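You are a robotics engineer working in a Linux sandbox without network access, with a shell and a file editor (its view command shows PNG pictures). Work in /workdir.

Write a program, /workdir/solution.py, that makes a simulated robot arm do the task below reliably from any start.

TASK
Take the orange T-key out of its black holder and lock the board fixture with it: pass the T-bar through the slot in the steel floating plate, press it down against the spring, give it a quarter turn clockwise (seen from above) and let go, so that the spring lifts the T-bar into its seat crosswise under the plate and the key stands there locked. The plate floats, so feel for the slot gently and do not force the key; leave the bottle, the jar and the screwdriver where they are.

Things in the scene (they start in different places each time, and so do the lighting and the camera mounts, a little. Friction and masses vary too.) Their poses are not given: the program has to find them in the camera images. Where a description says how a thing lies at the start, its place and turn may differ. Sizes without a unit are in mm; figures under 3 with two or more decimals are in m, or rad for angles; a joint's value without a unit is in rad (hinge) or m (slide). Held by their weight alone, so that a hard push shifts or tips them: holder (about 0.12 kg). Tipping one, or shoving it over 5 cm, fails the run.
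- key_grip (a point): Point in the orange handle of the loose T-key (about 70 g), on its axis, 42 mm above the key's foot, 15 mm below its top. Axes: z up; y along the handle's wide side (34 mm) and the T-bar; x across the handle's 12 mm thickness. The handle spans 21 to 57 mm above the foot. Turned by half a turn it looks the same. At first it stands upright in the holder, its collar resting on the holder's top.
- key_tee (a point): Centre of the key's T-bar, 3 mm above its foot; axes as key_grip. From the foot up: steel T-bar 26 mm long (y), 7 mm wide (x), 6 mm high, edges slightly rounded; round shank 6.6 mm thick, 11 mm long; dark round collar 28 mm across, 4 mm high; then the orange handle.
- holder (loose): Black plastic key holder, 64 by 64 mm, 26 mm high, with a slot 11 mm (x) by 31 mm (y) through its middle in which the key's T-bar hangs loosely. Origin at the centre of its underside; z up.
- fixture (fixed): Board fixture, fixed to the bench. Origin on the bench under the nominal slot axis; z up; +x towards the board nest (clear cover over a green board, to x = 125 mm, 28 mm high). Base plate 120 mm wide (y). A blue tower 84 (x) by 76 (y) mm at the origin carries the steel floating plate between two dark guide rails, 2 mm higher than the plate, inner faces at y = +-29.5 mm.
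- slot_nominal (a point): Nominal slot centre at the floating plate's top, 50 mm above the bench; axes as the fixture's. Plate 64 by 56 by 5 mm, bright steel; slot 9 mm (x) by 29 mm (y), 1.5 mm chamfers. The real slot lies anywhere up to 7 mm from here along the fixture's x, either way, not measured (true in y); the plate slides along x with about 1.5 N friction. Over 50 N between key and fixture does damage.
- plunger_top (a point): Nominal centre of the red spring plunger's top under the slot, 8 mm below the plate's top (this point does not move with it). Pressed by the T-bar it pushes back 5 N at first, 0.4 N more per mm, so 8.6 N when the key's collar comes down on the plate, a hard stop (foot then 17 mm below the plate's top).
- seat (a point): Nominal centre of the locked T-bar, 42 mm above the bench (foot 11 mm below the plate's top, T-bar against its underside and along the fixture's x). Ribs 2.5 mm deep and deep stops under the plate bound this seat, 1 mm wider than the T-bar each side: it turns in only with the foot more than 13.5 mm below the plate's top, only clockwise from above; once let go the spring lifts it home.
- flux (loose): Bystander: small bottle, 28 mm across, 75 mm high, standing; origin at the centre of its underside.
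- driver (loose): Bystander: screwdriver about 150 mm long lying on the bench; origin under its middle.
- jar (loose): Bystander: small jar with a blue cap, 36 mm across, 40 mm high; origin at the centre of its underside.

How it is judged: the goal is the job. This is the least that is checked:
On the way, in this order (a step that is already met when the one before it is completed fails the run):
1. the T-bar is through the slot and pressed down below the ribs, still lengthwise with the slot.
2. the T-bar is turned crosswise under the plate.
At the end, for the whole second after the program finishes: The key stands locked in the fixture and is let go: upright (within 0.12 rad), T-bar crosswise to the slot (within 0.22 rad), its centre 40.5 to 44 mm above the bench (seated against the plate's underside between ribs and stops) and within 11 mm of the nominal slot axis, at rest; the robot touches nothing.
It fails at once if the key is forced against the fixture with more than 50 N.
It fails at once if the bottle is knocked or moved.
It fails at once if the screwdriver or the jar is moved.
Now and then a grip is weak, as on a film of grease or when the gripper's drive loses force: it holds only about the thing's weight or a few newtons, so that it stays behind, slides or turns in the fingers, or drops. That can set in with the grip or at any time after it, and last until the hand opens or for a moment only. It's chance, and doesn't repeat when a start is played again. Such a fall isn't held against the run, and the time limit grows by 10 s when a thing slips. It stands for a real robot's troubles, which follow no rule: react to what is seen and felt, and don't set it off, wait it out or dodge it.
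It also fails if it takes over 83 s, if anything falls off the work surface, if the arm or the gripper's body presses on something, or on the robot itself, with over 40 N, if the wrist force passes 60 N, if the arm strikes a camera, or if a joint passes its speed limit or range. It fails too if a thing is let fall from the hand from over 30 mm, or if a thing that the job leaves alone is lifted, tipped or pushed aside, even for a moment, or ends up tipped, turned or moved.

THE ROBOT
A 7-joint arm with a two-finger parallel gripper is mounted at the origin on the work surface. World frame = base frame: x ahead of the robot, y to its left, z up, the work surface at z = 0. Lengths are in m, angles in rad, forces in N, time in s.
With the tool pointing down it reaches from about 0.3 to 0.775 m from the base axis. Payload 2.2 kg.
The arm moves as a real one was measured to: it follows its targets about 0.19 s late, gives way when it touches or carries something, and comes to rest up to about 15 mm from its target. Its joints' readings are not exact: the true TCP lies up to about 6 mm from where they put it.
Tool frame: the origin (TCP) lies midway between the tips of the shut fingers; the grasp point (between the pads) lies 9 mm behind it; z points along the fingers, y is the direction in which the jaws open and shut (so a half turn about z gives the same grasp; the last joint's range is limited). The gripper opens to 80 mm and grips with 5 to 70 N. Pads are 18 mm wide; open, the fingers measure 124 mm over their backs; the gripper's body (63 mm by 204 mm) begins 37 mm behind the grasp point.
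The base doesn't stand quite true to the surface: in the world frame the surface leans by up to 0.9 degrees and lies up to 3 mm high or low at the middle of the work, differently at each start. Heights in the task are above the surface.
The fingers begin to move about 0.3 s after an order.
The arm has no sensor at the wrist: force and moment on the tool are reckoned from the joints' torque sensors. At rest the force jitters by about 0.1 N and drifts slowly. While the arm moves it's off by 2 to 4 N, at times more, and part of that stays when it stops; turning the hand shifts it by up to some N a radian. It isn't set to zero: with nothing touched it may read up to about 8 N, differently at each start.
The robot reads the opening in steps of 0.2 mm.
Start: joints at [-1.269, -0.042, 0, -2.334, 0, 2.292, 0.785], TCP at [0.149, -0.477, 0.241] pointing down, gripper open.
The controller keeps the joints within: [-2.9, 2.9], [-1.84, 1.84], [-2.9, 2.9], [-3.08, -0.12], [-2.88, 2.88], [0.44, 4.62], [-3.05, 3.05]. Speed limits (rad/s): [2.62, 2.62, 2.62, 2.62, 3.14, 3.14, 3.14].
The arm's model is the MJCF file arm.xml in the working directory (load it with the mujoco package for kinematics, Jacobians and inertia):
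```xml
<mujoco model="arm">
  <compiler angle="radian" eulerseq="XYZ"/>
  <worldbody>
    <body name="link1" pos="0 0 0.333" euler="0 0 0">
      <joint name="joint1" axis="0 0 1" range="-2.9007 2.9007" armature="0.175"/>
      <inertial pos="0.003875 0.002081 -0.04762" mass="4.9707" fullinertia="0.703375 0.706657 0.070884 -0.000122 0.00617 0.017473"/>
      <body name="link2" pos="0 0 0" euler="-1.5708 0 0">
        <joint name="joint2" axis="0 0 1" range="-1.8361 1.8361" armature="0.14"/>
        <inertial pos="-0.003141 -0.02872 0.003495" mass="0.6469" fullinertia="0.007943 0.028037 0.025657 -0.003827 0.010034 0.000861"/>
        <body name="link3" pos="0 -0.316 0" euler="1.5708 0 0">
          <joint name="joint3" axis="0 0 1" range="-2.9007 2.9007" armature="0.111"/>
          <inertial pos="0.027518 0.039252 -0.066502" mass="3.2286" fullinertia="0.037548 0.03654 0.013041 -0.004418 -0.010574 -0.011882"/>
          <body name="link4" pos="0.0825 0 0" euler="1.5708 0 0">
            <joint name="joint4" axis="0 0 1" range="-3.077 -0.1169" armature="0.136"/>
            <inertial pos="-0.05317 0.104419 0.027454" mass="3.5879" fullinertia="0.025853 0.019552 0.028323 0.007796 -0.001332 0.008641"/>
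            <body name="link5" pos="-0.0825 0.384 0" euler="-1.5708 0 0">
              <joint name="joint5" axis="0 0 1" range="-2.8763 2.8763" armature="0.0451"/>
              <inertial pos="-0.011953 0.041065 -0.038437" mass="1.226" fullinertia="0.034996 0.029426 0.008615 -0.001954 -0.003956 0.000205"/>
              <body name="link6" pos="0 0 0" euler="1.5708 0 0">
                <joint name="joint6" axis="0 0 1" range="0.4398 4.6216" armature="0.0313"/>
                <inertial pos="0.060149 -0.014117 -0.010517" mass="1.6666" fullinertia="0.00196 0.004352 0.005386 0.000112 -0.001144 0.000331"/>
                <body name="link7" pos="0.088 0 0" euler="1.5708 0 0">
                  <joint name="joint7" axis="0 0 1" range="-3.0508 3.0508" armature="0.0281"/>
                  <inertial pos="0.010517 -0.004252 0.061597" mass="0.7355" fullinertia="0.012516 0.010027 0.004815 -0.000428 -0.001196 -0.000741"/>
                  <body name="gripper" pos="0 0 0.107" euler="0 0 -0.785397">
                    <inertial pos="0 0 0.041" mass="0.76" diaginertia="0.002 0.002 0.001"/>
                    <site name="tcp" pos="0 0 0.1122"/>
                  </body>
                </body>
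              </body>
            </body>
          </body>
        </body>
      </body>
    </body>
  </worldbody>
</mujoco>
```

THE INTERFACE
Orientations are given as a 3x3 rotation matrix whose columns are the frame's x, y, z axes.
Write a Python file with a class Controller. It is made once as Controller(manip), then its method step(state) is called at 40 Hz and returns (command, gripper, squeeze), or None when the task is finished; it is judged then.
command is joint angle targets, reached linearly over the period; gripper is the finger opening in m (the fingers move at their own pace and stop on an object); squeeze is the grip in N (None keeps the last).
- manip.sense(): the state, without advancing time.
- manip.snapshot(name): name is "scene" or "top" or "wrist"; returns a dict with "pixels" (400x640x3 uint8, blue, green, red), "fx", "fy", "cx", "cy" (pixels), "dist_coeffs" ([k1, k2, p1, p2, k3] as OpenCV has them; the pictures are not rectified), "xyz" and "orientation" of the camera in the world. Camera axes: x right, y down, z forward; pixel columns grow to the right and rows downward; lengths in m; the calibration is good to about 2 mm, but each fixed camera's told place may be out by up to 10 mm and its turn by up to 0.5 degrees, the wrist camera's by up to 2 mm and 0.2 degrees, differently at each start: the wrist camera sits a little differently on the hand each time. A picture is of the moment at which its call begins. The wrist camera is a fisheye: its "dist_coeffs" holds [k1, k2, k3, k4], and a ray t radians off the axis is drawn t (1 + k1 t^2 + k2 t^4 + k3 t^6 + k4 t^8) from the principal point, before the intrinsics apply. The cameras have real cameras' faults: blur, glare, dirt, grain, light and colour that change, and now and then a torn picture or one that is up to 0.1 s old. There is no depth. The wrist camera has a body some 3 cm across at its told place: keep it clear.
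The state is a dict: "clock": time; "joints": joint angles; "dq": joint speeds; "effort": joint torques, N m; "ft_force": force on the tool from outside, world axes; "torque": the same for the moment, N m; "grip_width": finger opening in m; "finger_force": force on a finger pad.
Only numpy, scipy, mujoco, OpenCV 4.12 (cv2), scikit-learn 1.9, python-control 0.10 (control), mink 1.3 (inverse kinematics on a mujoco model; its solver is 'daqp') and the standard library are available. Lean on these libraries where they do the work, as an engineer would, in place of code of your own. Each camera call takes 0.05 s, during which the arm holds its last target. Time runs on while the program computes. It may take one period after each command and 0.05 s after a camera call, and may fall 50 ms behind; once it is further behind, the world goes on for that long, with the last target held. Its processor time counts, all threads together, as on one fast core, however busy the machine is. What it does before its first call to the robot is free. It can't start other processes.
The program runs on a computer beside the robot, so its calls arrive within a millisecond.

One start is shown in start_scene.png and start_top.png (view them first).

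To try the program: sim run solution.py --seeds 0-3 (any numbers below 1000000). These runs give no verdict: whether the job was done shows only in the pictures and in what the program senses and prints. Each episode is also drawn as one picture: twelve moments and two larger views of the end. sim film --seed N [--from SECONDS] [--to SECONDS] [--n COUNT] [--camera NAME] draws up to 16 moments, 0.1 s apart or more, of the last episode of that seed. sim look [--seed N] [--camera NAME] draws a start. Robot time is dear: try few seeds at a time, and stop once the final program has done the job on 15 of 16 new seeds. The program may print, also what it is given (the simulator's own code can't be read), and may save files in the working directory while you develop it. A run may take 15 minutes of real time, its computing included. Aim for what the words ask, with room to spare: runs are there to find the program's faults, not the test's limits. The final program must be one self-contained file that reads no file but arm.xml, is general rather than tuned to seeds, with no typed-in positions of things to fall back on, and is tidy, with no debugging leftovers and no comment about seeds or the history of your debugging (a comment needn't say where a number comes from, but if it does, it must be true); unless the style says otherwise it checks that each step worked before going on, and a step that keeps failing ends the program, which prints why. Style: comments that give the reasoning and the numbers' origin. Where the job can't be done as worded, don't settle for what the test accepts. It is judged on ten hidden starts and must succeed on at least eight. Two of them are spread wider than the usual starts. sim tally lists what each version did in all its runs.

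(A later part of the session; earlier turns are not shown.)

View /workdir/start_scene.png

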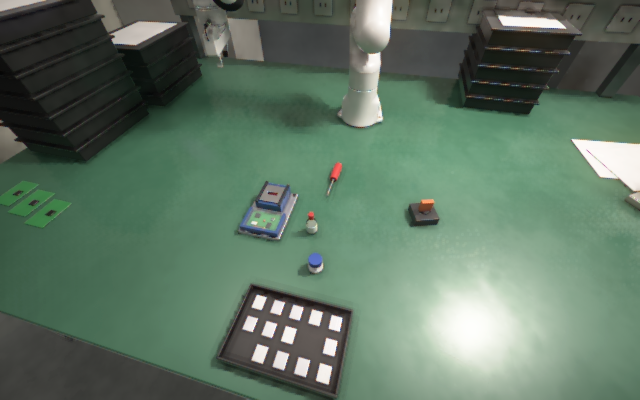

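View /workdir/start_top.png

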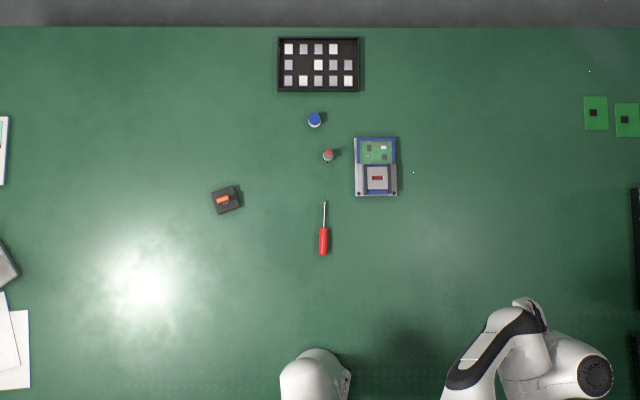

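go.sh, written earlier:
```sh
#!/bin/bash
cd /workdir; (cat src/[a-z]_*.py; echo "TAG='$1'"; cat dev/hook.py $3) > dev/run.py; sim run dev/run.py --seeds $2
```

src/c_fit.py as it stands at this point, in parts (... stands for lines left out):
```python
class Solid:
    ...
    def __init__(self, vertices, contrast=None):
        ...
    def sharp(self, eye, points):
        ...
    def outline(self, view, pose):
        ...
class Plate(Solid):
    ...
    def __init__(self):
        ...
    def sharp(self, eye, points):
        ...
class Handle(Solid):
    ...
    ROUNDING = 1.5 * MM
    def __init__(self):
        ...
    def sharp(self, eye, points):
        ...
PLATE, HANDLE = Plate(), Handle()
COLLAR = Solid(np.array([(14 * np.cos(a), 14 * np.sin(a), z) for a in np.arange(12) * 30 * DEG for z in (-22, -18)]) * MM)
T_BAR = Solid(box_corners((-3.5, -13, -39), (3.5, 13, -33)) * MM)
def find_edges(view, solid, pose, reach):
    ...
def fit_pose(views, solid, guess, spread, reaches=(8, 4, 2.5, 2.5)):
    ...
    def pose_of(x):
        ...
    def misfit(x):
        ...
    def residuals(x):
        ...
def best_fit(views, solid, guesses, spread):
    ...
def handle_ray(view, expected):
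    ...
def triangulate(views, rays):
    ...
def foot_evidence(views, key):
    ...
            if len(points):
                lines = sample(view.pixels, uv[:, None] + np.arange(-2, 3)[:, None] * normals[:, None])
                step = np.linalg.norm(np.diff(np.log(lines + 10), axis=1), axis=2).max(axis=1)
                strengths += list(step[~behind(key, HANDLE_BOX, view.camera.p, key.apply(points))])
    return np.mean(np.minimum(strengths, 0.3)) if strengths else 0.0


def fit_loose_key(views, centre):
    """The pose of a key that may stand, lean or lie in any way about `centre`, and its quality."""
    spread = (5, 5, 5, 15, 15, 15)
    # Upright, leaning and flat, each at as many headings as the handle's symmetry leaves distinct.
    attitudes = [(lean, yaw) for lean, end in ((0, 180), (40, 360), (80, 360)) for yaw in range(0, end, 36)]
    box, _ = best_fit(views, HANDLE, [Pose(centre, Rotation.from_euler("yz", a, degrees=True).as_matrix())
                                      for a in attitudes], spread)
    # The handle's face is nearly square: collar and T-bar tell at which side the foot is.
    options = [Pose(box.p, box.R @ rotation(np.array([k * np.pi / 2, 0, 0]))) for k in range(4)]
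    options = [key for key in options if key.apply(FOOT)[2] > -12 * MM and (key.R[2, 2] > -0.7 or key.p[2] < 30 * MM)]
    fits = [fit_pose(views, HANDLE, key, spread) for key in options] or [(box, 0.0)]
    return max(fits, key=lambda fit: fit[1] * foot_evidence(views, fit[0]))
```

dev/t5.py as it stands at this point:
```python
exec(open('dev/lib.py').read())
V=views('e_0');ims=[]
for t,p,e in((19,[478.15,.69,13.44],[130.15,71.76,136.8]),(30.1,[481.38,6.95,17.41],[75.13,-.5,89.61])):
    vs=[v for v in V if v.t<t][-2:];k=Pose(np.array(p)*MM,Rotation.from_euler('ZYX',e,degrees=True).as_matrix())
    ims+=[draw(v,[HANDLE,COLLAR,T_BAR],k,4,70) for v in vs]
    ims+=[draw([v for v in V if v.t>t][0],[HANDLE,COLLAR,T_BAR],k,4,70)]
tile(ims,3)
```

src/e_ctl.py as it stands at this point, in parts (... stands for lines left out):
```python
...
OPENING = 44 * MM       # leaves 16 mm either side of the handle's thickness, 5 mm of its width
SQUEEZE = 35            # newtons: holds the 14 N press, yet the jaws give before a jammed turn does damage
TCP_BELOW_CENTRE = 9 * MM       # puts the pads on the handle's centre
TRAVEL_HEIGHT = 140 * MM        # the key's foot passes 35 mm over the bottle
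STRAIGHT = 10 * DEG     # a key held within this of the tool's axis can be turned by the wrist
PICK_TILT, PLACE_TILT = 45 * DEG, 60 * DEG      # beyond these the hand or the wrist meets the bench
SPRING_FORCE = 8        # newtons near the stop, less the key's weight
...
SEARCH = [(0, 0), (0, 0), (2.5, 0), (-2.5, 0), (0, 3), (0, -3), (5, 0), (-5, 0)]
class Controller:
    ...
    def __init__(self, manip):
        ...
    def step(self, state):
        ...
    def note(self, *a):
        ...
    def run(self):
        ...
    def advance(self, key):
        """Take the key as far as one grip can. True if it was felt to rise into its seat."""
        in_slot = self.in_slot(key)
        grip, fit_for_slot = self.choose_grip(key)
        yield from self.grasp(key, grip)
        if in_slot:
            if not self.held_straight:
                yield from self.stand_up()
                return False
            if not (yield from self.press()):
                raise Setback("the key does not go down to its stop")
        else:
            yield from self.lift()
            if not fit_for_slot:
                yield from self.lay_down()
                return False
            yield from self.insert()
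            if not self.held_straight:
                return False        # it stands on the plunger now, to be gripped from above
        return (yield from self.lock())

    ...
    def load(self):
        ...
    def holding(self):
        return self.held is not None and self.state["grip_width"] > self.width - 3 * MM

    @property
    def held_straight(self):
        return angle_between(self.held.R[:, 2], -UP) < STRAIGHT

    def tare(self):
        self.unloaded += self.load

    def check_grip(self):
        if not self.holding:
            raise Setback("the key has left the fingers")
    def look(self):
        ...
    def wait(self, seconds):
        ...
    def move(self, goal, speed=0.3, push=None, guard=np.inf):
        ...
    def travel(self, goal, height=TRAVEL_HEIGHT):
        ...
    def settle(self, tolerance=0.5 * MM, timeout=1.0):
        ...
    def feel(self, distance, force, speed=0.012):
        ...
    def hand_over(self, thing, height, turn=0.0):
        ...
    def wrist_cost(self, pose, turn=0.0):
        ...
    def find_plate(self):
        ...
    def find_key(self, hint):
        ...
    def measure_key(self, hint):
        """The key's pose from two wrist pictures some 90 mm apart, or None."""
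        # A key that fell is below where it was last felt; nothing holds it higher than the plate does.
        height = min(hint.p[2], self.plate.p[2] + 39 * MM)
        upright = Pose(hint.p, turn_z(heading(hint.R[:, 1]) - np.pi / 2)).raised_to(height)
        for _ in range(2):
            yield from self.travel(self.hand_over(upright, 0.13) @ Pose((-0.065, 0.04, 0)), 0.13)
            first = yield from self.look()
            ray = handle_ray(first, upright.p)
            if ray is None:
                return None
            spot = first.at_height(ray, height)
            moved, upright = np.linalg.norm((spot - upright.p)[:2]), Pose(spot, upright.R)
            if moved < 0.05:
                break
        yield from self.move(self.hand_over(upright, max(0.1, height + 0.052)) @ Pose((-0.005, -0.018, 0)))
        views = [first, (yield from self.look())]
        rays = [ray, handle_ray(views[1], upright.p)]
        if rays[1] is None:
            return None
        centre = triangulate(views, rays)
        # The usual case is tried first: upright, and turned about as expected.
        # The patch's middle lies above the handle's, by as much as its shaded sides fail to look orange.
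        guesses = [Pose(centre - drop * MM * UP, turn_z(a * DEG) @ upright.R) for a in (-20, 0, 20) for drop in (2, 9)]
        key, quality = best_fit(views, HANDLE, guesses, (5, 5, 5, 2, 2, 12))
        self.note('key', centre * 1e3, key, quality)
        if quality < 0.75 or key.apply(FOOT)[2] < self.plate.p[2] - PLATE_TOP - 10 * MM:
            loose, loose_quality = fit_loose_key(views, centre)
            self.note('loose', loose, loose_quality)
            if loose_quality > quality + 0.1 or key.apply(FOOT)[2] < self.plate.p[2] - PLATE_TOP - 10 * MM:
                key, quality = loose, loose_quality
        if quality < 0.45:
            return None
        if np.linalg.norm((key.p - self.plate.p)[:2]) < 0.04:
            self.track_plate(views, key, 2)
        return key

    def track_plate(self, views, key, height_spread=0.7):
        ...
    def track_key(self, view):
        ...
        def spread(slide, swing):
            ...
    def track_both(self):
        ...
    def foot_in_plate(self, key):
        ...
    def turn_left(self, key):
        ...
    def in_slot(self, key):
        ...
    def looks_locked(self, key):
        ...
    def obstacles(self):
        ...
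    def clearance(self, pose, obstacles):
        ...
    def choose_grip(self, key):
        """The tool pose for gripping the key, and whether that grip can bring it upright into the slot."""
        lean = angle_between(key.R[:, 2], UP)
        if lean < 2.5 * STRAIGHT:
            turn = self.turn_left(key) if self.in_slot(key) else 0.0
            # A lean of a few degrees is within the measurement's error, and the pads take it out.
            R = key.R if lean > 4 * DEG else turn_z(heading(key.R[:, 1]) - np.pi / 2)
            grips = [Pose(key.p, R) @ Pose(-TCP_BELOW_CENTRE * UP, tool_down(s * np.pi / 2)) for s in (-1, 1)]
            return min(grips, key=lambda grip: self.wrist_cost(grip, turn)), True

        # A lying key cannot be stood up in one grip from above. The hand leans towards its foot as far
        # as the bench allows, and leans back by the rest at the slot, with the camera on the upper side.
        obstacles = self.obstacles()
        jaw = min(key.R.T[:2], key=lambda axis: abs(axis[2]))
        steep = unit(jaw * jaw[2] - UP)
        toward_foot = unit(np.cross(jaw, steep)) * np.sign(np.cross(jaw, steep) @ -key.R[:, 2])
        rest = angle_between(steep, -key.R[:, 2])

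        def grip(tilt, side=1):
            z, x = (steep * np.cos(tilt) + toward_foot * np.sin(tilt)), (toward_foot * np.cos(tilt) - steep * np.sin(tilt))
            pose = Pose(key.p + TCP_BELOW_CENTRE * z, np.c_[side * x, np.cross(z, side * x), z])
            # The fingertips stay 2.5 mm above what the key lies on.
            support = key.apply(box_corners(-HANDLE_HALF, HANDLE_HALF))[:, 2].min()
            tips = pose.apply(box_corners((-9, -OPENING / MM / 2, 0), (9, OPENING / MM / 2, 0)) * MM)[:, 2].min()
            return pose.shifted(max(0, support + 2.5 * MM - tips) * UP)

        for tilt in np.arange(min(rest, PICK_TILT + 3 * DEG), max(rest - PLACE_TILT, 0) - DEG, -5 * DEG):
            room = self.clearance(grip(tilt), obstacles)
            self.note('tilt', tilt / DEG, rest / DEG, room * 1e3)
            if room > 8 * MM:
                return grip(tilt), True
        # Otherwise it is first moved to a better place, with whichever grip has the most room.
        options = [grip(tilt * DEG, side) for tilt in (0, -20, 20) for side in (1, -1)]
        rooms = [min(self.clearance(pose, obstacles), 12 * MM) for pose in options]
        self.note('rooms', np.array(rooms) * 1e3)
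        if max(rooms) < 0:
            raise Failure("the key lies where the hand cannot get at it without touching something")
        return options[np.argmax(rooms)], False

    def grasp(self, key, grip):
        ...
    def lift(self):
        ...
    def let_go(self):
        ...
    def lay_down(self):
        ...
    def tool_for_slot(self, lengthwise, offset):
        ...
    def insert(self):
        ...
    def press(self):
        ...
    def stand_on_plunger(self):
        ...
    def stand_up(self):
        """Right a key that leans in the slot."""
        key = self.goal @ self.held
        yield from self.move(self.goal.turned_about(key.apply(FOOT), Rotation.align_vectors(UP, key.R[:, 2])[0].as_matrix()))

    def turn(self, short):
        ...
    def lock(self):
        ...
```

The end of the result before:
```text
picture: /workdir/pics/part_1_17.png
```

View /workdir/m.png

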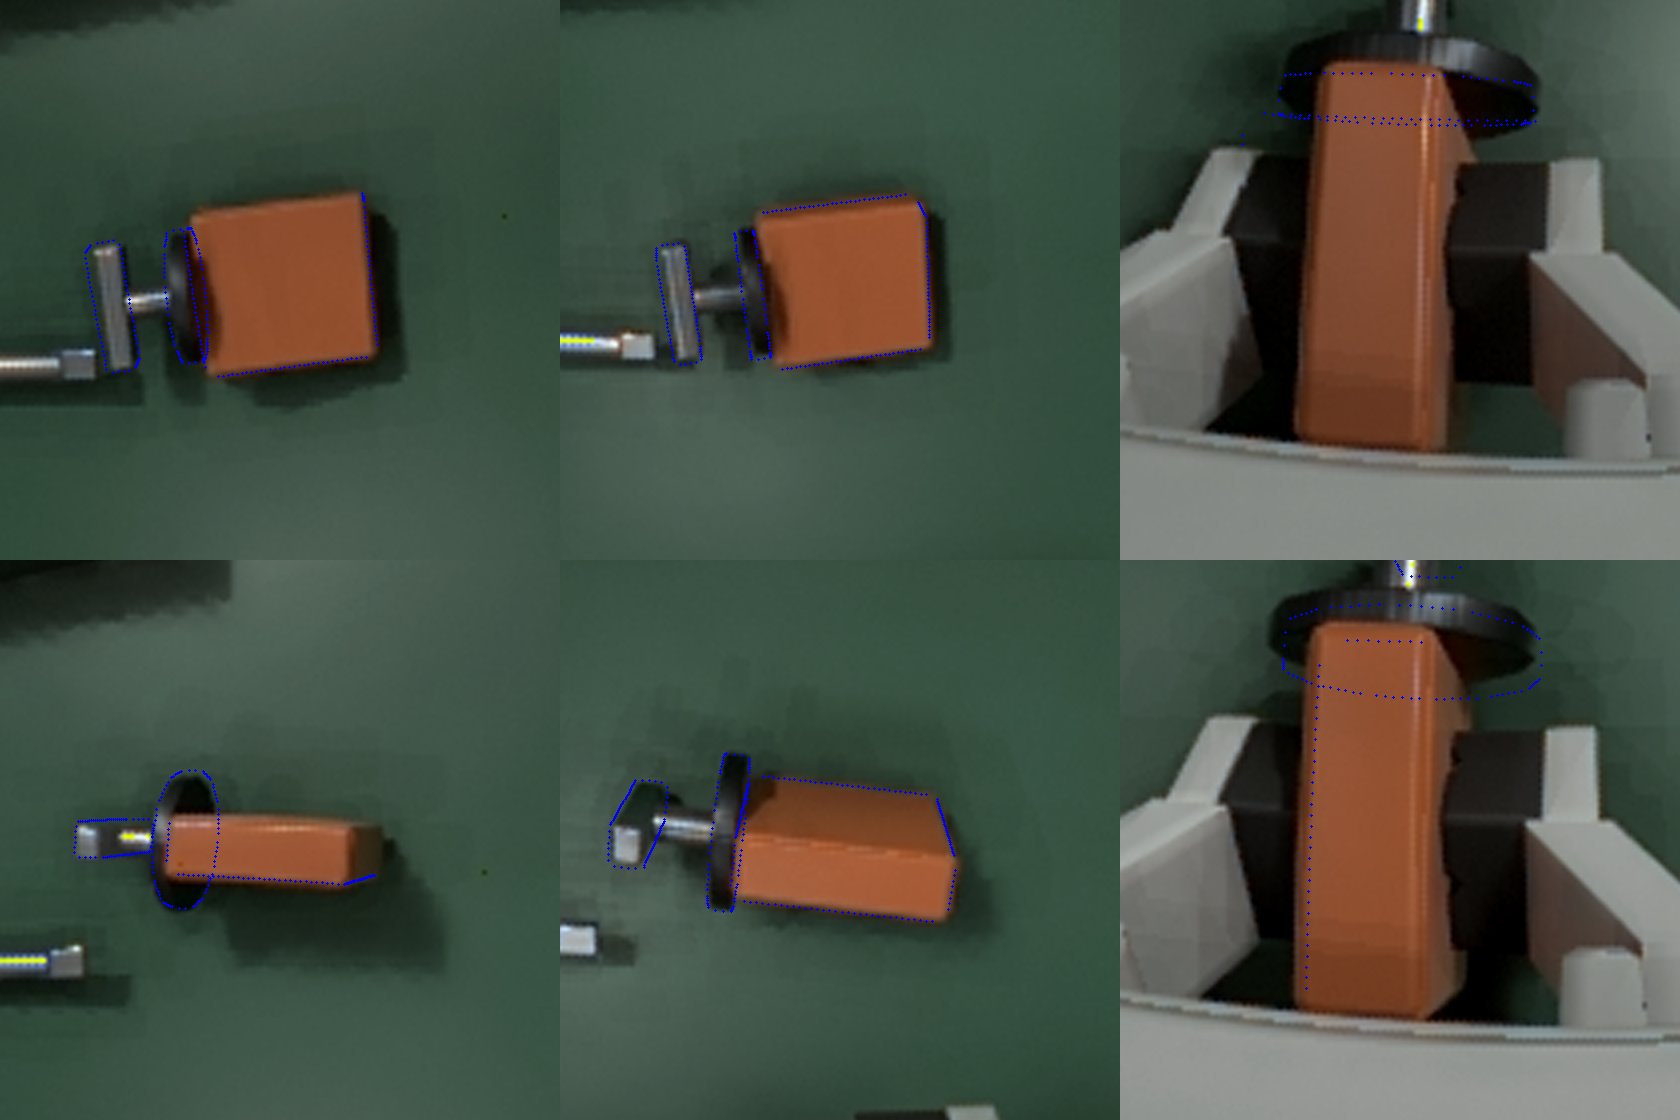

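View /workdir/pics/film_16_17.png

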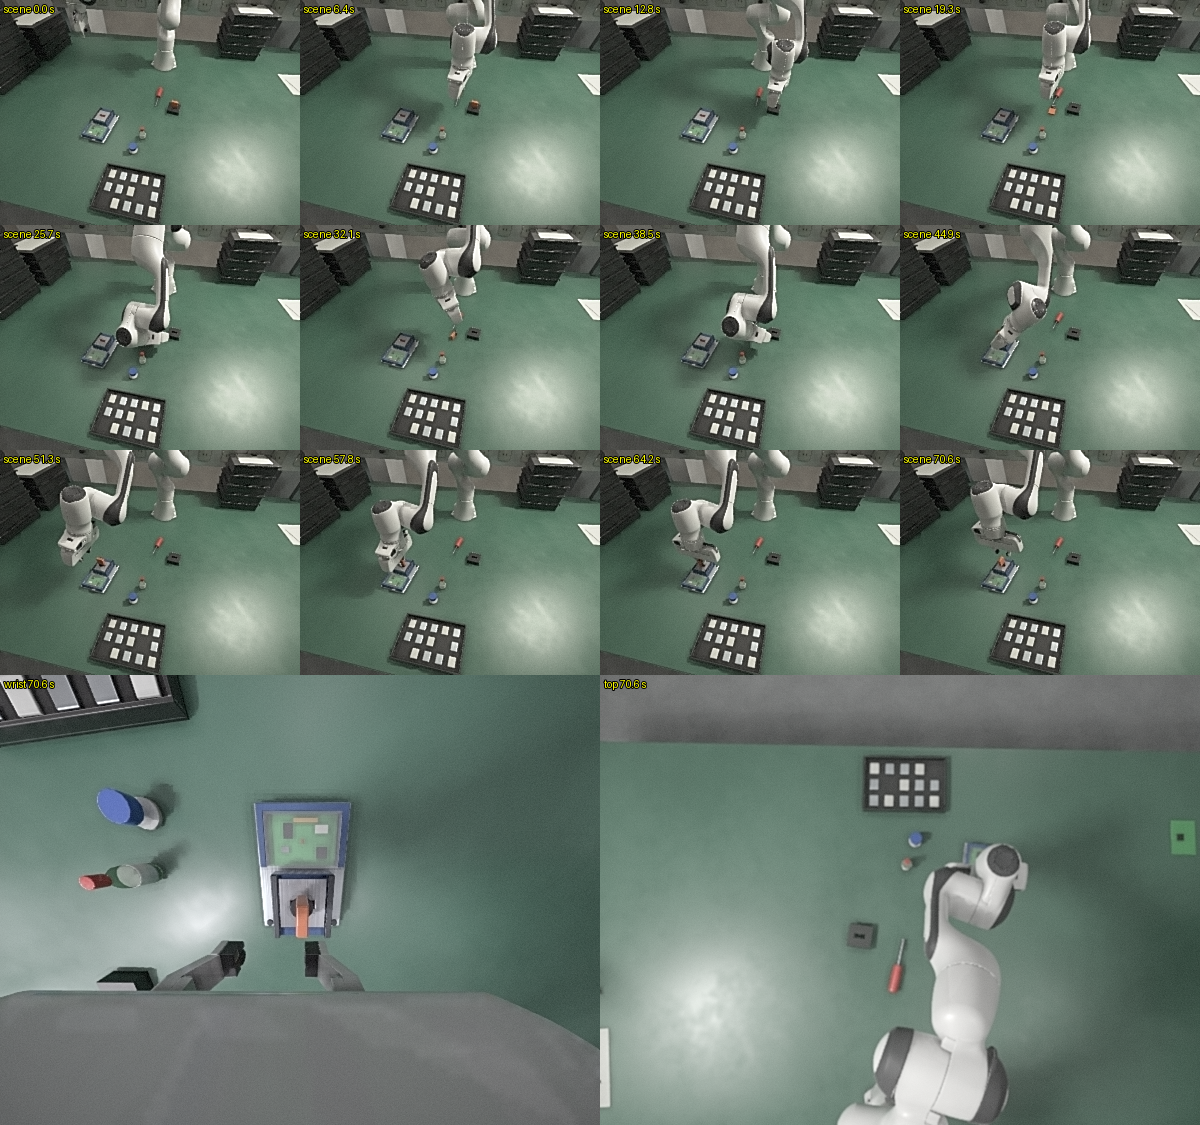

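```bash
cd /workdir; python - <<'E'
exec(open('dev/sub.py').read())
sub('src/c_fit.py','''    return max(fits, key=lambda fit: fit[1] * foot_evidence(views, fit[0]))
''','''    key, quality = max(fits, key=lambda fit: fit[1] * foot_evidence(views, fit[0]))
    # An outline fixes the tilt poorly, so an attitude in which the key can rest on a level surface is
    # preferred: on its handle's edge, or on its collar's rim with the foot up by atan(8 / 35) = 13 degrees.
    for pitch, roll in ((103, 0), (103, 180), (90, 90), (90, 270)):
        R = Rotation.from_euler("ZYZ", (heading(key.R[:, 2]), pitch * DEG, roll * DEG)).as_matrix()
        if np.linalg.norm(key.offset_to(Pose(key.p, R))[3:]) < 25 * DEG:
            resting, resting_quality = fit_pose(views, HANDLE, Pose(key.p, R), np.r_[3, 3, 3, np.where(abs(R[2]) > 0.7, 5, 0.7)])
            if resting_quality > quality - 0.15:
                return resting, resting_quality
    return key, quality
''')
E
sed -i 's/^DROP0.*/DROP0,DROP1=.1,3.2/' dev/drop.py
cat > dev/t6.py <<'E'
exec(open('dev/lib.py').read())
V=views('e_0')
for t,p in((19,[478.15,.69,13.44]),(30.1,[481.38,6.95,19.41])):
    t0=time.time();k,q=fit_loose_key([v for v in V if v.t<t][-2:],np.array(p)*MM);print(show(k),k.R[2],q,time.time()-t0)
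E
python dev/t6.py; dev/go.sh f 20-23 dev/drop.py > f.txt;  grep -v "track\|plate1\| 9 N" f.txt
```

```text
[477.89   0.34  11.32] [174.11  77.05 179.96] [-0.97  0.   -0.22] 0.911439114391144 0.43067121505737305
[481.34   6.97  17.41] [75.06 -0.24 89.83] [0. 1. 0.] 0.8918677390527255 0.38292837142944336
seed 20: stopped at 68.12 s: the program stopped with an error, or used up its computing time (68.12 s, 3.72 s of it while the program computed)
  peaks (forces smoothed over 0.04 s; joint_speed as a share of its limit): {'wrist_N': 17.24, 'joint_speed': 0.46}
  printed:
    Traceback (most recent call last):
      File "/workdir/dev/run.py", line 1241, in step
        r=super().step(st)
      File "/workdir/dev/run.py", line 1230, in step
        r=super().step(st)
      File "/workdir/dev/run.py", line 653, in step
        next(self.script)
        ~~~~^^^^^^^^^^^^^
      File "/workdir/dev/run.py", line 673, in run
        seated = yield from self.advance(key)
                 ^^^^^^^^^^^^^^^^^^^^^^^^^^^^
      File "/workdir/dev/run.py", line 687, in advance
        yield from self.grasp(key, grip)
      File "/workdir/dev/run.py", line 1019, in grasp
        view = yield from self.look()
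               ^^^^^^^^^^^^^^^^^^^^^^
      File "/workdir/dev/run.py", line 731, in look
        frames = [self.manip.snapshot("wrist") for _ in range(3)]
                  ~~~~~~~~~~~~~~~~~~~^^^^^^^^^
      File "/workdir/dev/run.py", line 1215, in snapshot
        f=s.m.snapshot(n); s.c._w('f',(n,s.c.state,f)); return f
                           ~~~~~~^^^^^^^^^^^^^^^^^^^^^
      File "/workdir/dev/run.py", line 1226, in _w
        def _w(s,k,x): pickle.dump((k,x),s._o); s._o.flush()
                       ~~~~~~~~~~~^^^^^^^^^^^^
    OSError: [Errno 27] File too large
    data/f_3.pkl
    5.0 plate2 <[453.16  54.4   48.26] [ 1.22 -0.09 -0.9 ]> 0.9953
    9.7 key [ 604.02 -262.73   56.3 ] <[ 603.97 -262.76   54.13] [28.83  0.91  1.07]> 0.8094
    13.7 closed <[ 0.05 -0.2  -8.64] [  89.96   -0.95 -178.96]> 0.01172 34.97
    13.7 held <[ 0.69  0.36 -7.94] [  89.83   -0.16 -179.51]> 0.9605
    drop at 17.51862130447703
    Setback: the key has left the fingers.
    22.8 key [467.77  52.91  80.85] <[471.38  52.08  76.63] [ 1.41  3.11 -3.68]> 0.6594
    22.8 loose <[466.52  53.45  79.18] [ 1.57 21.97  1.23]> 0.909
    26.4 closed <[ 0.3  -0.08 -9.07] [  90.01    0.06 -179.97]> 0.01172 34.92
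    26.4 held <[-0.82  0.22 -8.95] [ 89.97   0.01 179.55]> 0.9352
    27.6 14 N [ -1.02  -0.91 -10.35] 11.23
    Setback: the key does not go down to its stop.
    33.4 key [468.94  53.78  81.94] <[467.76  53.66  78.41] [19.9   1.24  5.65]> 0.458
    33.4 loose <[467.86  53.67  78.72] [ 1.64 21.45  0.43]> 0.9008
    37.0 closed <[ 0.14  0.01 -9.03] [  90.01    0.05 -179.95]> 0.01172 34.84
    37.0 held <[-1.39 -0.02 -8.87] [ 89.95  -0.1  179.69]> 0.7919
    38.2 14 N [ -1.19  -1.59 -10.31] 10.77
    Setback: the key does not go down to its stop.
    43.7 key [470.46  53.57  81.15] <[474.37  52.78  77.63] [ 1.46  2.49 -2.3 ]> 0.5033
    43.7 loose <[469.5   53.58  78.29] [ 1.23 21.16  0.6 ]> 0.8926
    47.2 closed <[ 0.18  0.14 -8.75] [  89.99    0.   -179.95]> 0.01172 34.8
    47.2 held <[-1.06 -0.06 -8.63] [ 89.96  -0.1  179.77]> 0.987
    48.4 14 N [ -1.24  -0.75 -10.14] 10.74
    Setback: the key does not go down to its stop.
    53.9 key [471.81  53.94  81.21] <[475.57  53.05  77.6 ] [ 1.64  2.83 -2.37]> 0.5218
    53.9 loose <[470.81  53.91  78.5 ] [ 1.52 21.37  1.07]> 0.9442
    57.5 closed <[ 0.34  0.   -8.99] [  90.      0.05 -179.96]> 0.01172 34.87
    57.5 held <[-0.86  0.02 -8.9 ] [ 89.98  -0.03 179.65]> 0.8826
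    58.8 14 N [-1.13 -0.22 -9.72] 12.07
    Setback: the key does not go down to its stop.
    64.5 key [473.47  54.36  81.42] <[472.19  54.43  78.45] [18.9   1.78  3.98]> 0.4661
    64.5 loose <[472.46  54.28  78.6 ] [ 1.64 21.33  0.9 ]> 0.9305
seed 21: ran (47.5 s, 1.57 s of it while the program computed)
  peaks (forces smoothed over 0.04 s; joint_speed as a share of its limit): {'wrist_N': 13.93, 'joint_speed': 0.62}
  printed:
    data/f_0.pkl
    4.2 plate2 <[ 542.33 -184.44   51.25] [-18.68   0.16  -1.19]> 0.9739
    7.9 key [601.77 169.95  50.94] <[601.31 169.88  46.02] [157.52  -0.64  -0.14]> 0.968
    10.9 closed <[-0.19 -0.23 -8.59] [-90.02   0.67 179.84]> 0.01172 34.99
    10.9 held <[-0.65 -0.49 -8.62] [ -90.01   -0.09 -179.84]> 1
    drop at 15.282622010488492
    Setback: the key has left the fingers.
    20.7 key [ 534.52 -206.7    77.48] <[ 535.34 -204.3    72.79] [158.86  -2.63   2.73]> 0.6367
    20.7 loose <[ 534.56 -208.46   77.82] [160.78  -0.92 -54.51]> 0.9786
    20.7 tilt 48 54.51 10.15
    25.8 closed <[-0.01 -0.22 -8.89] [-89.99   0.01 173.47]> 0.01192 34.42
    25.8 held <[ 0.77  0.41 -8.68] [-90.1    0.17 173.17]> 0.8977
    35.0 14 N [  0.84   0.68 -16.08] 8.831
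    41.6 rise 6.071 True -1.916
    46.0 key [ 543.81 -185.05   84.49] <[ 543.92 -185.4    80.89] [70.89  1.39 -0.02]> 0.9626
    46.0 locked? 10.88 0.195 -0.3273
    The key is locked.
seed 22: ran (41.66 s, 1.11 s of it while the program computed)
  peaks (forces smoothed over 0.04 s; joint_speed as a share of its limit): {'wrist_N': 15.98, 'joint_speed': 0.47}
  printed:
    data/f_2.pkl
    6.4 plate2 <[445.69 290.99  45.82] [ 7.15 -0.06 -0.66]> 1
    10.8 key [ 616.88 -207.92   50.36] <[ 616.58 -207.23   48.18] [29.37  1.42  2.02]> 0.9151
    14.8 closed <[ 0.15 -0.06 -8.65] [  89.97   -1.4  -177.98]> 0.01172 34.93
    14.8 held <[ 0.19  0.54 -8.07] [  89.88   -0.15 -178.41]> 0.8531
    drop at 18.66381841043959
    Setback: the key has left the fingers.
    24.6 key [447.28 289.49  82.92] <[446.82 289.93  78.15] [6.61 1.89 1.12]> 0.8825
    27.7 closed <[-0.26 -0.12 -8.69] [  89.93   -1.89 -178.9 ]> 0.01172 34.87
    27.7 held <[-0.06  0.8  -8.66] [  90.01    0.12 -179.1 ]> 0.7647
    29.5 14 N [  1.91   0.4  -16.55] 10.21
    35.7 rise 6.343 True -1.83
    40.2 key [446.17 291.81  80.63] <[446.1  291.68  75.02] [-83.52   0.13   0.44]> 0.904
    40.2 locked? 12.29 0.9338 -0.7215
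    The key is locked.
seed 23: ran (64.89 s, 1.77 s of it while the program computed)
  peaks (forces smoothed over 0.04 s; joint_speed as a share of its limit): {'wrist_N': 12.83, 'joint_speed': 0.67}
  printed:
    data/f_1.pkl
    4.3 plate2 <[ 621.66 -197.09   54.65] [-17.53  -0.2   -0.82]> 0.9742
    8.3 key [617.62 338.58  48.61] <[618.69 338.35  48.49] [168.51   0.55   0.89]> 1
    11.2 closed <[-0.27 -0.12 -8.57] [ -90.05   -0.55 -179.09]> 0.01172 34.92
    11.2 held <[ 0.19 -0.15 -8.62] [ -89.98   -0.15 -178.91]> 0.9466
    drop at 15.647342411317656
    Setback: the key has left the fingers.
    21.7 key [ 572.79 -336.09   25.47] <[ 573.08 -335.15   24.3 ] [169.05  -2.    -0.09]> 1
    21.7 loose <[ 573.46 -334.79   25.19] [-11.49  -0.4  -90.13]> 1
    21.7 tilt 48 90.13 -1000
    21.7 tilt 43 90.13 -1000
    21.7 tilt 38 90.13 -1000
    21.7 tilt 33 90.13 35.78
    30.7 closed <[-0.06  0.3  -8.8 ] [-89.99  -0.09 122.8 ]> 0.01172 34.89
    30.7 held <[-0.4   0.14 -8.76] [-89.93  -0.05 122.8 ]> 0.8357
    32.2 slot rooms {0: np.float64(0.013496832671605955), 3.141592653589793: np.float64(0.013596892642537146)}
    48.2 key [ 623.71 -198.28   92.6 ] <[ 623.3  -197.21   86.37] [162.81  -0.71  -0.32]> 0.8214
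    51.3 closed <[ 0.06 -0.21 -8.66] [-90.04   0.71 179.68]> 0.01172 34.98
    51.3 held <[ 0.14  0.18 -8.69] [-89.96  -0.05 179.8 ]> 0.9053
    52.8 14 N [  0.37   1.76 -16.81] 8.063
    59.0 rise 6.354 True -1.746
    63.4 key [ 622.67 -198.9    89.67] <[ 622.47 -199.1    84.26] [71.11  1.2  -0.95]> 0.8497
    63.4 locked? 10.51 0.4886 -1.161
    The key is locked.
seed 20 drawn, picture: /workdir/pics/film_20_20.png
seed 21 drawn, picture: /workdir/pics/film_20_21.png
seed 22 drawn, picture: /workdir/pics/film_20_22.png
seed 23 drawn, picture: /workdir/pics/film_20_23.png
4 run
```

```bash
cd /workdir; python - <<'E'
exec(open('dev/sub.py').read())
sub('dev/hook.py',"    def _w(s,k,x): pickle.dump((k,x),s._o); s._o.flush()","""    def _w(s,k,x):
        if s._o.tell()>4e7: s._f+='+'; s._o=open(s._f,'wb')
        pickle.dump((k,x),s._o); s._o.flush()""")
open('dev/ld.py','w').write('''import pickle,os
def load(f):
    f=f'data/{f}.pkl';d=dict(l=[],f=[],n=[])
    while os.path.exists(f):
        o=open(f,'rb');f+='+'
        try:
            while 1:
                x=pickle.load(o)
                if len(x)==3: return x
                d[x[0]].append(x[1])
        except Exception: pass
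    return d['l'],d['f'],d['n']
''')
s=open('src/e_ctl.py').read()
a=s.index("        # The usual case is tried first");b=s.index("        if quality < 0.45:")
s=s[:a]+'''        # The patch's middle lies above the handle's, by as much as its shaded sides fail to look orange.
        guesses = [Pose(centre - drop * MM * UP, turn_z(a * DEG) @ upright.R) for a in (-20, 0, 20) for drop in (2, 9)]
        key, quality = best_fit(views, HANDLE, guesses, (5, 5, 5, 2, 2, 12))
        self.note('key', centre * 1e3, key, quality)
        # A key that was let go upright and is still there needs no wider search.
        stayed = hint.R[2, 2] > 0.9 and np.linalg.norm(key.p - hint.p) < 10 * MM and quality > 0.7
        if self.last_seen is not None and not stayed:
            key, quality = fit_loose_key(views, centre, self.plate.p[2] - PLATE_TOP)
            self.note('loose', key, quality)
'''+s[b:]
open('src/e_ctl.py','w').write(s)
sub('src/e_ctl.py','''            if not self.held_straight:
                yield from self.stand_up()
                return False
''','''            yield from self.stand_up()
            if not self.can_turn:
                return False
''','''            if not self.held_straight:
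                return False        # it''','''            if not self.can_turn:
                return False        # it''','''    def tare(self):''','''    @property
    def can_turn(self):
        return self.held_straight and wrist_angle(self.goal) + self.turn_left(self.goal @ self.held) < 2.9

    def tare(self):''','''        """Right a key that leans in the slot."""
        key = self.goal @ self.held
        yield from self.move(self.goal.turned_about(key.apply(FOOT), Rotation.align_vectors(UP, key.R[:, 2])[0].as_matrix()))
''','''        """Right a key that leans in the slot, and bring its foot to the slot's middle."""
        key = self.goal @ self.held
        if angle_between(key.R[:, 2], UP) > 3 * DEG:
            upright = self.goal.turned_about(key.apply(FOOT), Rotation.align_vectors(UP, key.R[:, 2])[0].as_matrix())
            yield from self.move(upright.shifted(-self.plate.R @ (self.foot_in_plate(key) * (1, 1, 0))))
            yield from self.settle()
''','''            return min(grips, key=lambda grip: self.wrist_cost(grip, turn)), True
''','''            best = min(grips, key=lambda grip: self.wrist_cost(grip, turn))
            if lean < STRAIGHT or self.clearance(best, self.obstacles()) > 5 * MM:
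                return best, True
''')
sub('src/c_fit.py','def fit_loose_key(views, centre):','def fit_loose_key(views, centre, bench):','''    options = [key for key in options if key.apply(FOOT)[2] > -12 * MM and (key.R[2, 2] > -0.7 or key.p[2] < 30 * MM)]
''','''    options = [key for key in options if key.apply(FOOT)[2] > bench - 10 * MM]
''','''    key, quality = max(fits, key=lambda fit: fit[1] * foot_evidence(views, fit[0]))
''','''    # An upright key hides most of its foot, so it needs less evidence.
    key, quality = max(fits, key=lambda fit: fit[1] * foot_evidence(views, fit[0]) * (1 + 0.4 * fit[0].R[2, 2]))
    if DEBUG: print('   ', [(round(k.R[2, 2], 1).item(), round(q, 2).item(), round(float(foot_evidence(views, k)), 3)) for k, q in fits])
''')
E
cat > dev/t7.py <<'E'
exec(open('dev/lib.py').read());DEBUG=1
import re
ims=[]
for f in sys.argv[1:]:
    V=views(f)
    for t,n in load(f)[2]:
        if n.startswith('key ['):
            c=np.array(n[5:n.index(']')].split(),float)*MM;vs=[v for v in V if v.t<t][-2:]
            k,q=fit_loose_key(vs,c,0.);print(f,'%.1f'%t,show(k),'up %.2f q %.2f'%(k.R[2,2],q))
            ims.append(draw(vs[0],[HANDLE,COLLAR,T_BAR],k,2,60))
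tile(ims,8)
E
python dev/t7.py b_0 b_1 c_0 c_1 c_2 c_3 c_4 c_5 c_6 e_0 f_0 f_1 f_2 f_3
```

View /workdir/m.png

```text
    [(1.0, 0.84, 0.22), (0.0, 0.77, 0.085), (-1.0, 0.93, 0.122), (-0.1, 0.62, 0.053)]
b_0 9.4 [ 436.24 -330.44   41.06] [151.22  -1.48  -1.33] up 1.00 q 0.84
    [(1.0, 0.9, 0.262), (-0.1, 0.7, 0.096), (-1.0, 0.94, 0.126), (-0.0, 0.77, 0.11)]
b_0 32.3 [577.49 123.92  77.1 ] [93.79 -0.09 -0.89] up 1.00 q 0.90
    [(1.0, 0.99, 0.142), (-0.0, 0.79, 0.026), (-1.0, 1.0, 0.095), (-0.0, 0.81, 0.046)]
b_1 8.9 [458.21 314.29  48.77] [-11.18  -0.02   0.63] up 1.00 q 0.99
    [(1.0, 0.93, 0.202), (-0.0, 0.72, 0.082), (-1.0, 0.98, 0.087), (-0.1, 0.63, 0.093)]
b_1 32.4 [ 574.5  -195.28   75.27] [70.12 -0.03 -0.21] up 1.00 q 0.93
    [(1.0, 0.79, 0.241), (0.1, 0.72, 0.074), (-1.0, 0.94, 0.102), (-0.0, 0.69, 0.065)]
c_0 9.0 [435.1  107.6   46.62] [31.55  1.37 -0.02] up 1.00 q 0.79
    [(1.0, 0.88, 0.261), (-0.1, 0.72, 0.118), (-1.0, 0.9, 0.133), (0.0, 0.78, 0.13)]
c_0 28.6 [ 592.52 -295.98   72.35] [109.17  -0.94   0.48] up 1.00 q 0.88
    [(1.0, 0.99, 0.253), (-0.1, 0.74, 0.065), (-1.0, 1.0, 0.1), (-0.0, 0.82, 0.081)]
c_0 42.9 [ 594.17 -294.89   75.53] [74.18  0.36  0.43] up 1.00 q 0.99
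    [(1.0, 0.99, 0.215), (-0.0, 1.0, 0.097), (-1.0, 0.99, 0.138), (0.0, 1.0, 0.076)]
c_1 11.6 [390.31 298.92  41.36] [152.53   1.1   -0.1 ] up 1.00 q 0.99
    [(1.0, 0.89, 0.25), (-0.0, 0.66, 0.074), (-1.0, 0.85, 0.097), (-0.0, 0.75, 0.08)]
c_1 38.0 [ 372.42 -322.98   74.61] [67.7  -0.08 -0.58] up 1.00 q 0.89
    [(1.0, 0.97, 0.238), (-0.0, 0.77, 0.062), (-1.0, 0.94, 0.109), (0.0, 0.78, 0.042)]
c_2 8.8 [ 569.3  -125.3    46.13] [150.09  -0.97   0.12] up 1.00 q 0.97
    [(1.0, 0.94, 0.25), (-0.1, 0.72, 0.098), (-1.0, 0.92, 0.151), (0.0, 0.74, 0.079)]
c_2 27.6 [485.05 135.96  76.45] [138.32  -0.69   0.57] up 1.00 q 0.94
    [(1.0, 0.91, 0.249), (-0.1, 0.68, 0.096), (-1.0, 0.88, 0.157), (-0.0, 0.78, 0.1)]
c_2 37.9 [486.97 134.94  76.87] [109.61  -0.37   0.51] up 1.00 q 0.91
    [(1.0, 0.79, 0.253), (-0.0, 0.7, 0.054), (-1.0, 0.88, 0.099), (-0.0, 0.67, 0.11)]
c_2 51.6 [486.94 132.01  80.22] [78.22 -0.29 -1.3 ] up 1.00 q 0.79
    [(1.0, 0.9, 0.264), (0.0, 0.77, 0.061), (-1.0, 0.92, 0.133), (-0.0, 0.88, 0.119)]
c_3 10.0 [ 526.39 -101.62   48.76] [144.38  -0.54  -1.81] up 1.00 q 0.90
    [(1.0, 0.88, 0.257), (-0.0, 0.76, 0.056), (-1.0, 0.93, 0.142), (-0.0, 0.73, 0.119)]
c_3 19.4 [ 526.35 -100.52   48.06] [142.69  -0.84  -0.04] up 1.00 q 0.88
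    [(1.0, 0.9, 0.241), (-0.0, 0.83, 0.083), (-1.0, 0.96, 0.171), (-0.0, 0.76, 0.121)]
c_3 38.9 [415.2  247.    74.99] [100.91   0.12  -1.37] up 1.00 q 0.90
    [(1.0, 0.9, 0.247), (-0.0, 0.77, 0.101), (-1.0, 0.94, 0.165), (-0.0, 0.77, 0.121)]
c_3 46.3 [415.16 246.83  74.99] [100.43  -0.12  -0.93] up 1.00 q 0.90
    [(1.0, 0.82, 0.237), (0.0, 0.73, 0.085), (-1.0, 0.87, 0.122), (-0.0, 0.73, 0.086)]
c_3 59.6 [414.17 243.11  77.82] [74.7   0.39 -2.73] up 1.00 q 0.82
    [(1.0, 0.83, 0.185), (0.0, 0.73, 0.08), (-1.0, 0.91, 0.119), (-0.0, 0.72, 0.042)]
c_4 9.7 [ 430.61 -305.25   51.16] [23.17  1.31  1.22] up 1.00 q 0.83
    [(1.0, 0.97, 0.238), (-0.0, 0.71, 0.107), (-1.0, 0.97, 0.115), (-0.0, 0.78, 0.09)]
c_4 34.0 [583.47 222.42  77.21] [105.73   0.8   -0.83] up 1.00 q 0.97
    [(1.0, 1.0, 0.223), (-0.0, 0.77, 0.05), (-1.0, 1.0, 0.126), (-0.0, 0.8, 0.049)]
c_5 8.9 [467.11 212.74  47.68] [155.86  -0.76  -0.44] up 1.00 q 1.00
    [(1.0, 0.95, 0.221), (-0.1, 0.63, 0.13), (-1.0, 0.99, 0.114), (-0.0, 0.73, 0.077)]
c_5 33.2 [ 483.24 -215.83   73.55] [68.3  -0.81 -0.23] up 1.00 q 0.95
    [(1.0, 0.98, 0.174), (-0.0, 0.69, 0.073), (-1.0, 0.98, 0.11), (-0.0, 0.76, 0.032)]
c_6 9.9 [ 578.88 -174.59   53.11] [40.69  0.81 -1.26] up 1.00 q 0.98
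    [(1.0, 0.97, 0.237), (-0.0, 0.72, 0.093), (-1.0, 0.97, 0.111), (-0.0, 0.79, 0.097)]
c_6 34.4 [449.9  274.37  80.41] [81.88  0.05 -0.99] up 1.00 q 0.97
    [(1.0, 0.83, 0.268), (0.0, 0.66, 0.051), (-1.0, 0.91, 0.14), (-0.0, 0.75, 0.08)]
e_0 8.2 [439.36 114.38  49.95] [-9.92 -0.13  0.51] up 1.00 q 0.83
    [(-0.2, 0.94, 0.287), (-0.2, 0.85, 0.064), (0.2, 0.94, 0.12), (0.4, 0.71, 0.154)]
e_0 19.0 [477.88   0.33  11.3 ] [174.11  77.05 179.95] up -0.22 q 0.91
    [(0.0, 0.91, 0.278), (-1.0, 0.93, 0.154), (-0.0, 0.9, 0.051)]
e_0 30.1 [481.34   6.97  17.41] [75.07 -0.24 89.82] up 0.00 q 0.89
    [(1.0, 0.89, 0.287), (0.0, 0.68, 0.159), (-1.0, 0.77, 0.116), (-0.0, 0.81, 0.138)]
e_0 53.6 [ 587.89 -227.78   80.81] [173.6   -0.75  -1.52] up 1.00 q 0.89
    [(1.0, 0.86, 0.288), (-0.0, 0.69, 0.128), (-1.0, 0.85, 0.14), (0.0, 0.69, 0.13)]
e_0 69.1 [ 586.98 -228.72   77.3 ] [84.03  0.29  0.31] up 1.00 q 0.86
    [(1.0, 0.96, 0.21), (-0.0, 0.82, 0.108), (-1.0, 0.99, 0.155), (0.0, 0.79, 0.077)]
f_0 7.9 [601.31 169.88  46.01] [157.52  -0.65  -0.13] up 1.00 q 0.96
    [(0.8, 0.98, 0.138), (-0.6, 0.97, 0.048), (-0.8, 0.96, 0.195), (0.6, 0.98, 0.286)]
f_0 20.7 [ 534.56 -208.46   77.82] [160.79  -0.92 -54.5 ] up 0.58 q 0.98
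    [(1.0, 0.96, 0.26), (-0.1, 0.72, 0.118), (-1.0, 0.97, 0.125), (-0.0, 0.78, 0.119)]
f_0 46.0 [ 543.92 -185.4    80.89] [70.9   1.4  -0.03] up 1.00 q 0.96
    [(1.0, 1.0, 0.256), (0.0, 1.0, 0.064), (-1.0, 1.0, 0.093), (-0.0, 0.93, 0.057)]
f_1 8.3 [618.7  338.35  48.49] [-11.48  -0.55  -0.9 ] up 1.00 q 1.00
    [(-0.0, 1.0, 0.038), (-1.0, 1.0, 0.126), (-0.0, 1.0, 0.225)]
f_1 21.7 [ 573.46 -334.79   25.19] [-11.49  -0.4  -90.13] up -0.00 q 1.00
    [(1.0, 0.82, 0.274), (0.0, 0.69, 0.137), (-1.0, 0.85, 0.095), (-0.0, 0.69, 0.104)]
f_1 48.2 [ 623.31 -197.2    86.37] [162.81  -0.7   -0.35] up 1.00 q 0.82
    [(1.0, 0.85, 0.225), (-0.1, 0.73, 0.106), (-1.0, 0.89, 0.101), (-0.0, 0.76, 0.07)]
f_1 63.4 [ 622.47 -199.1    84.26] [71.11  1.21 -0.96] up 1.00 q 0.85
    [(1.0, 0.81, 0.215), (-0.0, 0.65, 0.061), (-1.0, 1.0, 0.154), (-0.0, 0.76, 0.082)]
f_2 10.8 [ 616.41 -207.8    46.87] [28.04  1.52  1.91] up 1.00 q 0.81
    [(1.0, 0.89, 0.266), (-0.0, 0.77, 0.143), (-1.0, 0.85, 0.11), (0.0, 0.71, 0.139)]
f_2 24.6 [446.82 289.93  78.15] [6.61 1.9  1.13] up 1.00 q 0.89
    [(1.0, 0.9, 0.268), (-0.1, 0.69, 0.116), (-1.0, 0.97, 0.111), (-0.0, 0.7, 0.091)]
f_2 40.2 [446.1  291.69  75.01] [96.48 -0.14 -0.43] up 1.00 q 0.90
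    [(1.0, 0.73, 0.243), (-0.0, 0.66, 0.077), (-1.0, 0.93, 0.149), (-0.0, 0.78, 0.057)]
f_3 9.7 [ 603.62 -263.15   52.34] [27.26  1.32  0.24] up 1.00 q 0.73
    [(0.9, 0.91, 0.273), (-0.0, 0.84, 0.179), (-0.9, 0.85, 0.144), (0.0, 0.68, 0.123)]
f_3 22.8 [466.52  53.45  79.19] [ 1.57 21.98  1.25] up 0.93 q 0.91
    [(0.9, 0.9, 0.274), (-0.0, 0.8, 0.158), (-0.9, 0.96, 0.141), (0.1, 0.76, 0.117)]
f_3 33.4 [467.86  53.67  78.72] [ 1.63 21.44  0.42] up 0.93 q 0.90
    [(0.9, 0.89, 0.274), (-0.0, 0.81, 0.151), (-0.9, 0.96, 0.154), (-0.0, 0.69, 0.124)]
f_3 43.7 [469.5   53.58  78.28] [ 1.22 21.15  0.62] up 0.93 q 0.89
    [(0.9, 0.95, 0.271), (-0.0, 0.78, 0.148), (-0.9, 0.97, 0.18), (-0.0, 0.7, 0.13)]
f_3 53.9 [470.81  53.91  78.5 ] [ 1.5  21.36  1.01] up 0.93 q 0.95
    [(0.9, 0.93, 0.276), (-0.0, 0.82, 0.153), (-0.9, 0.91, 0.166), (-0.0, 0.67, 0.123)]
f_3 64.5 [472.46  54.3   78.62] [ 1.62 21.34  0.92] up 0.93 q 0.93
```

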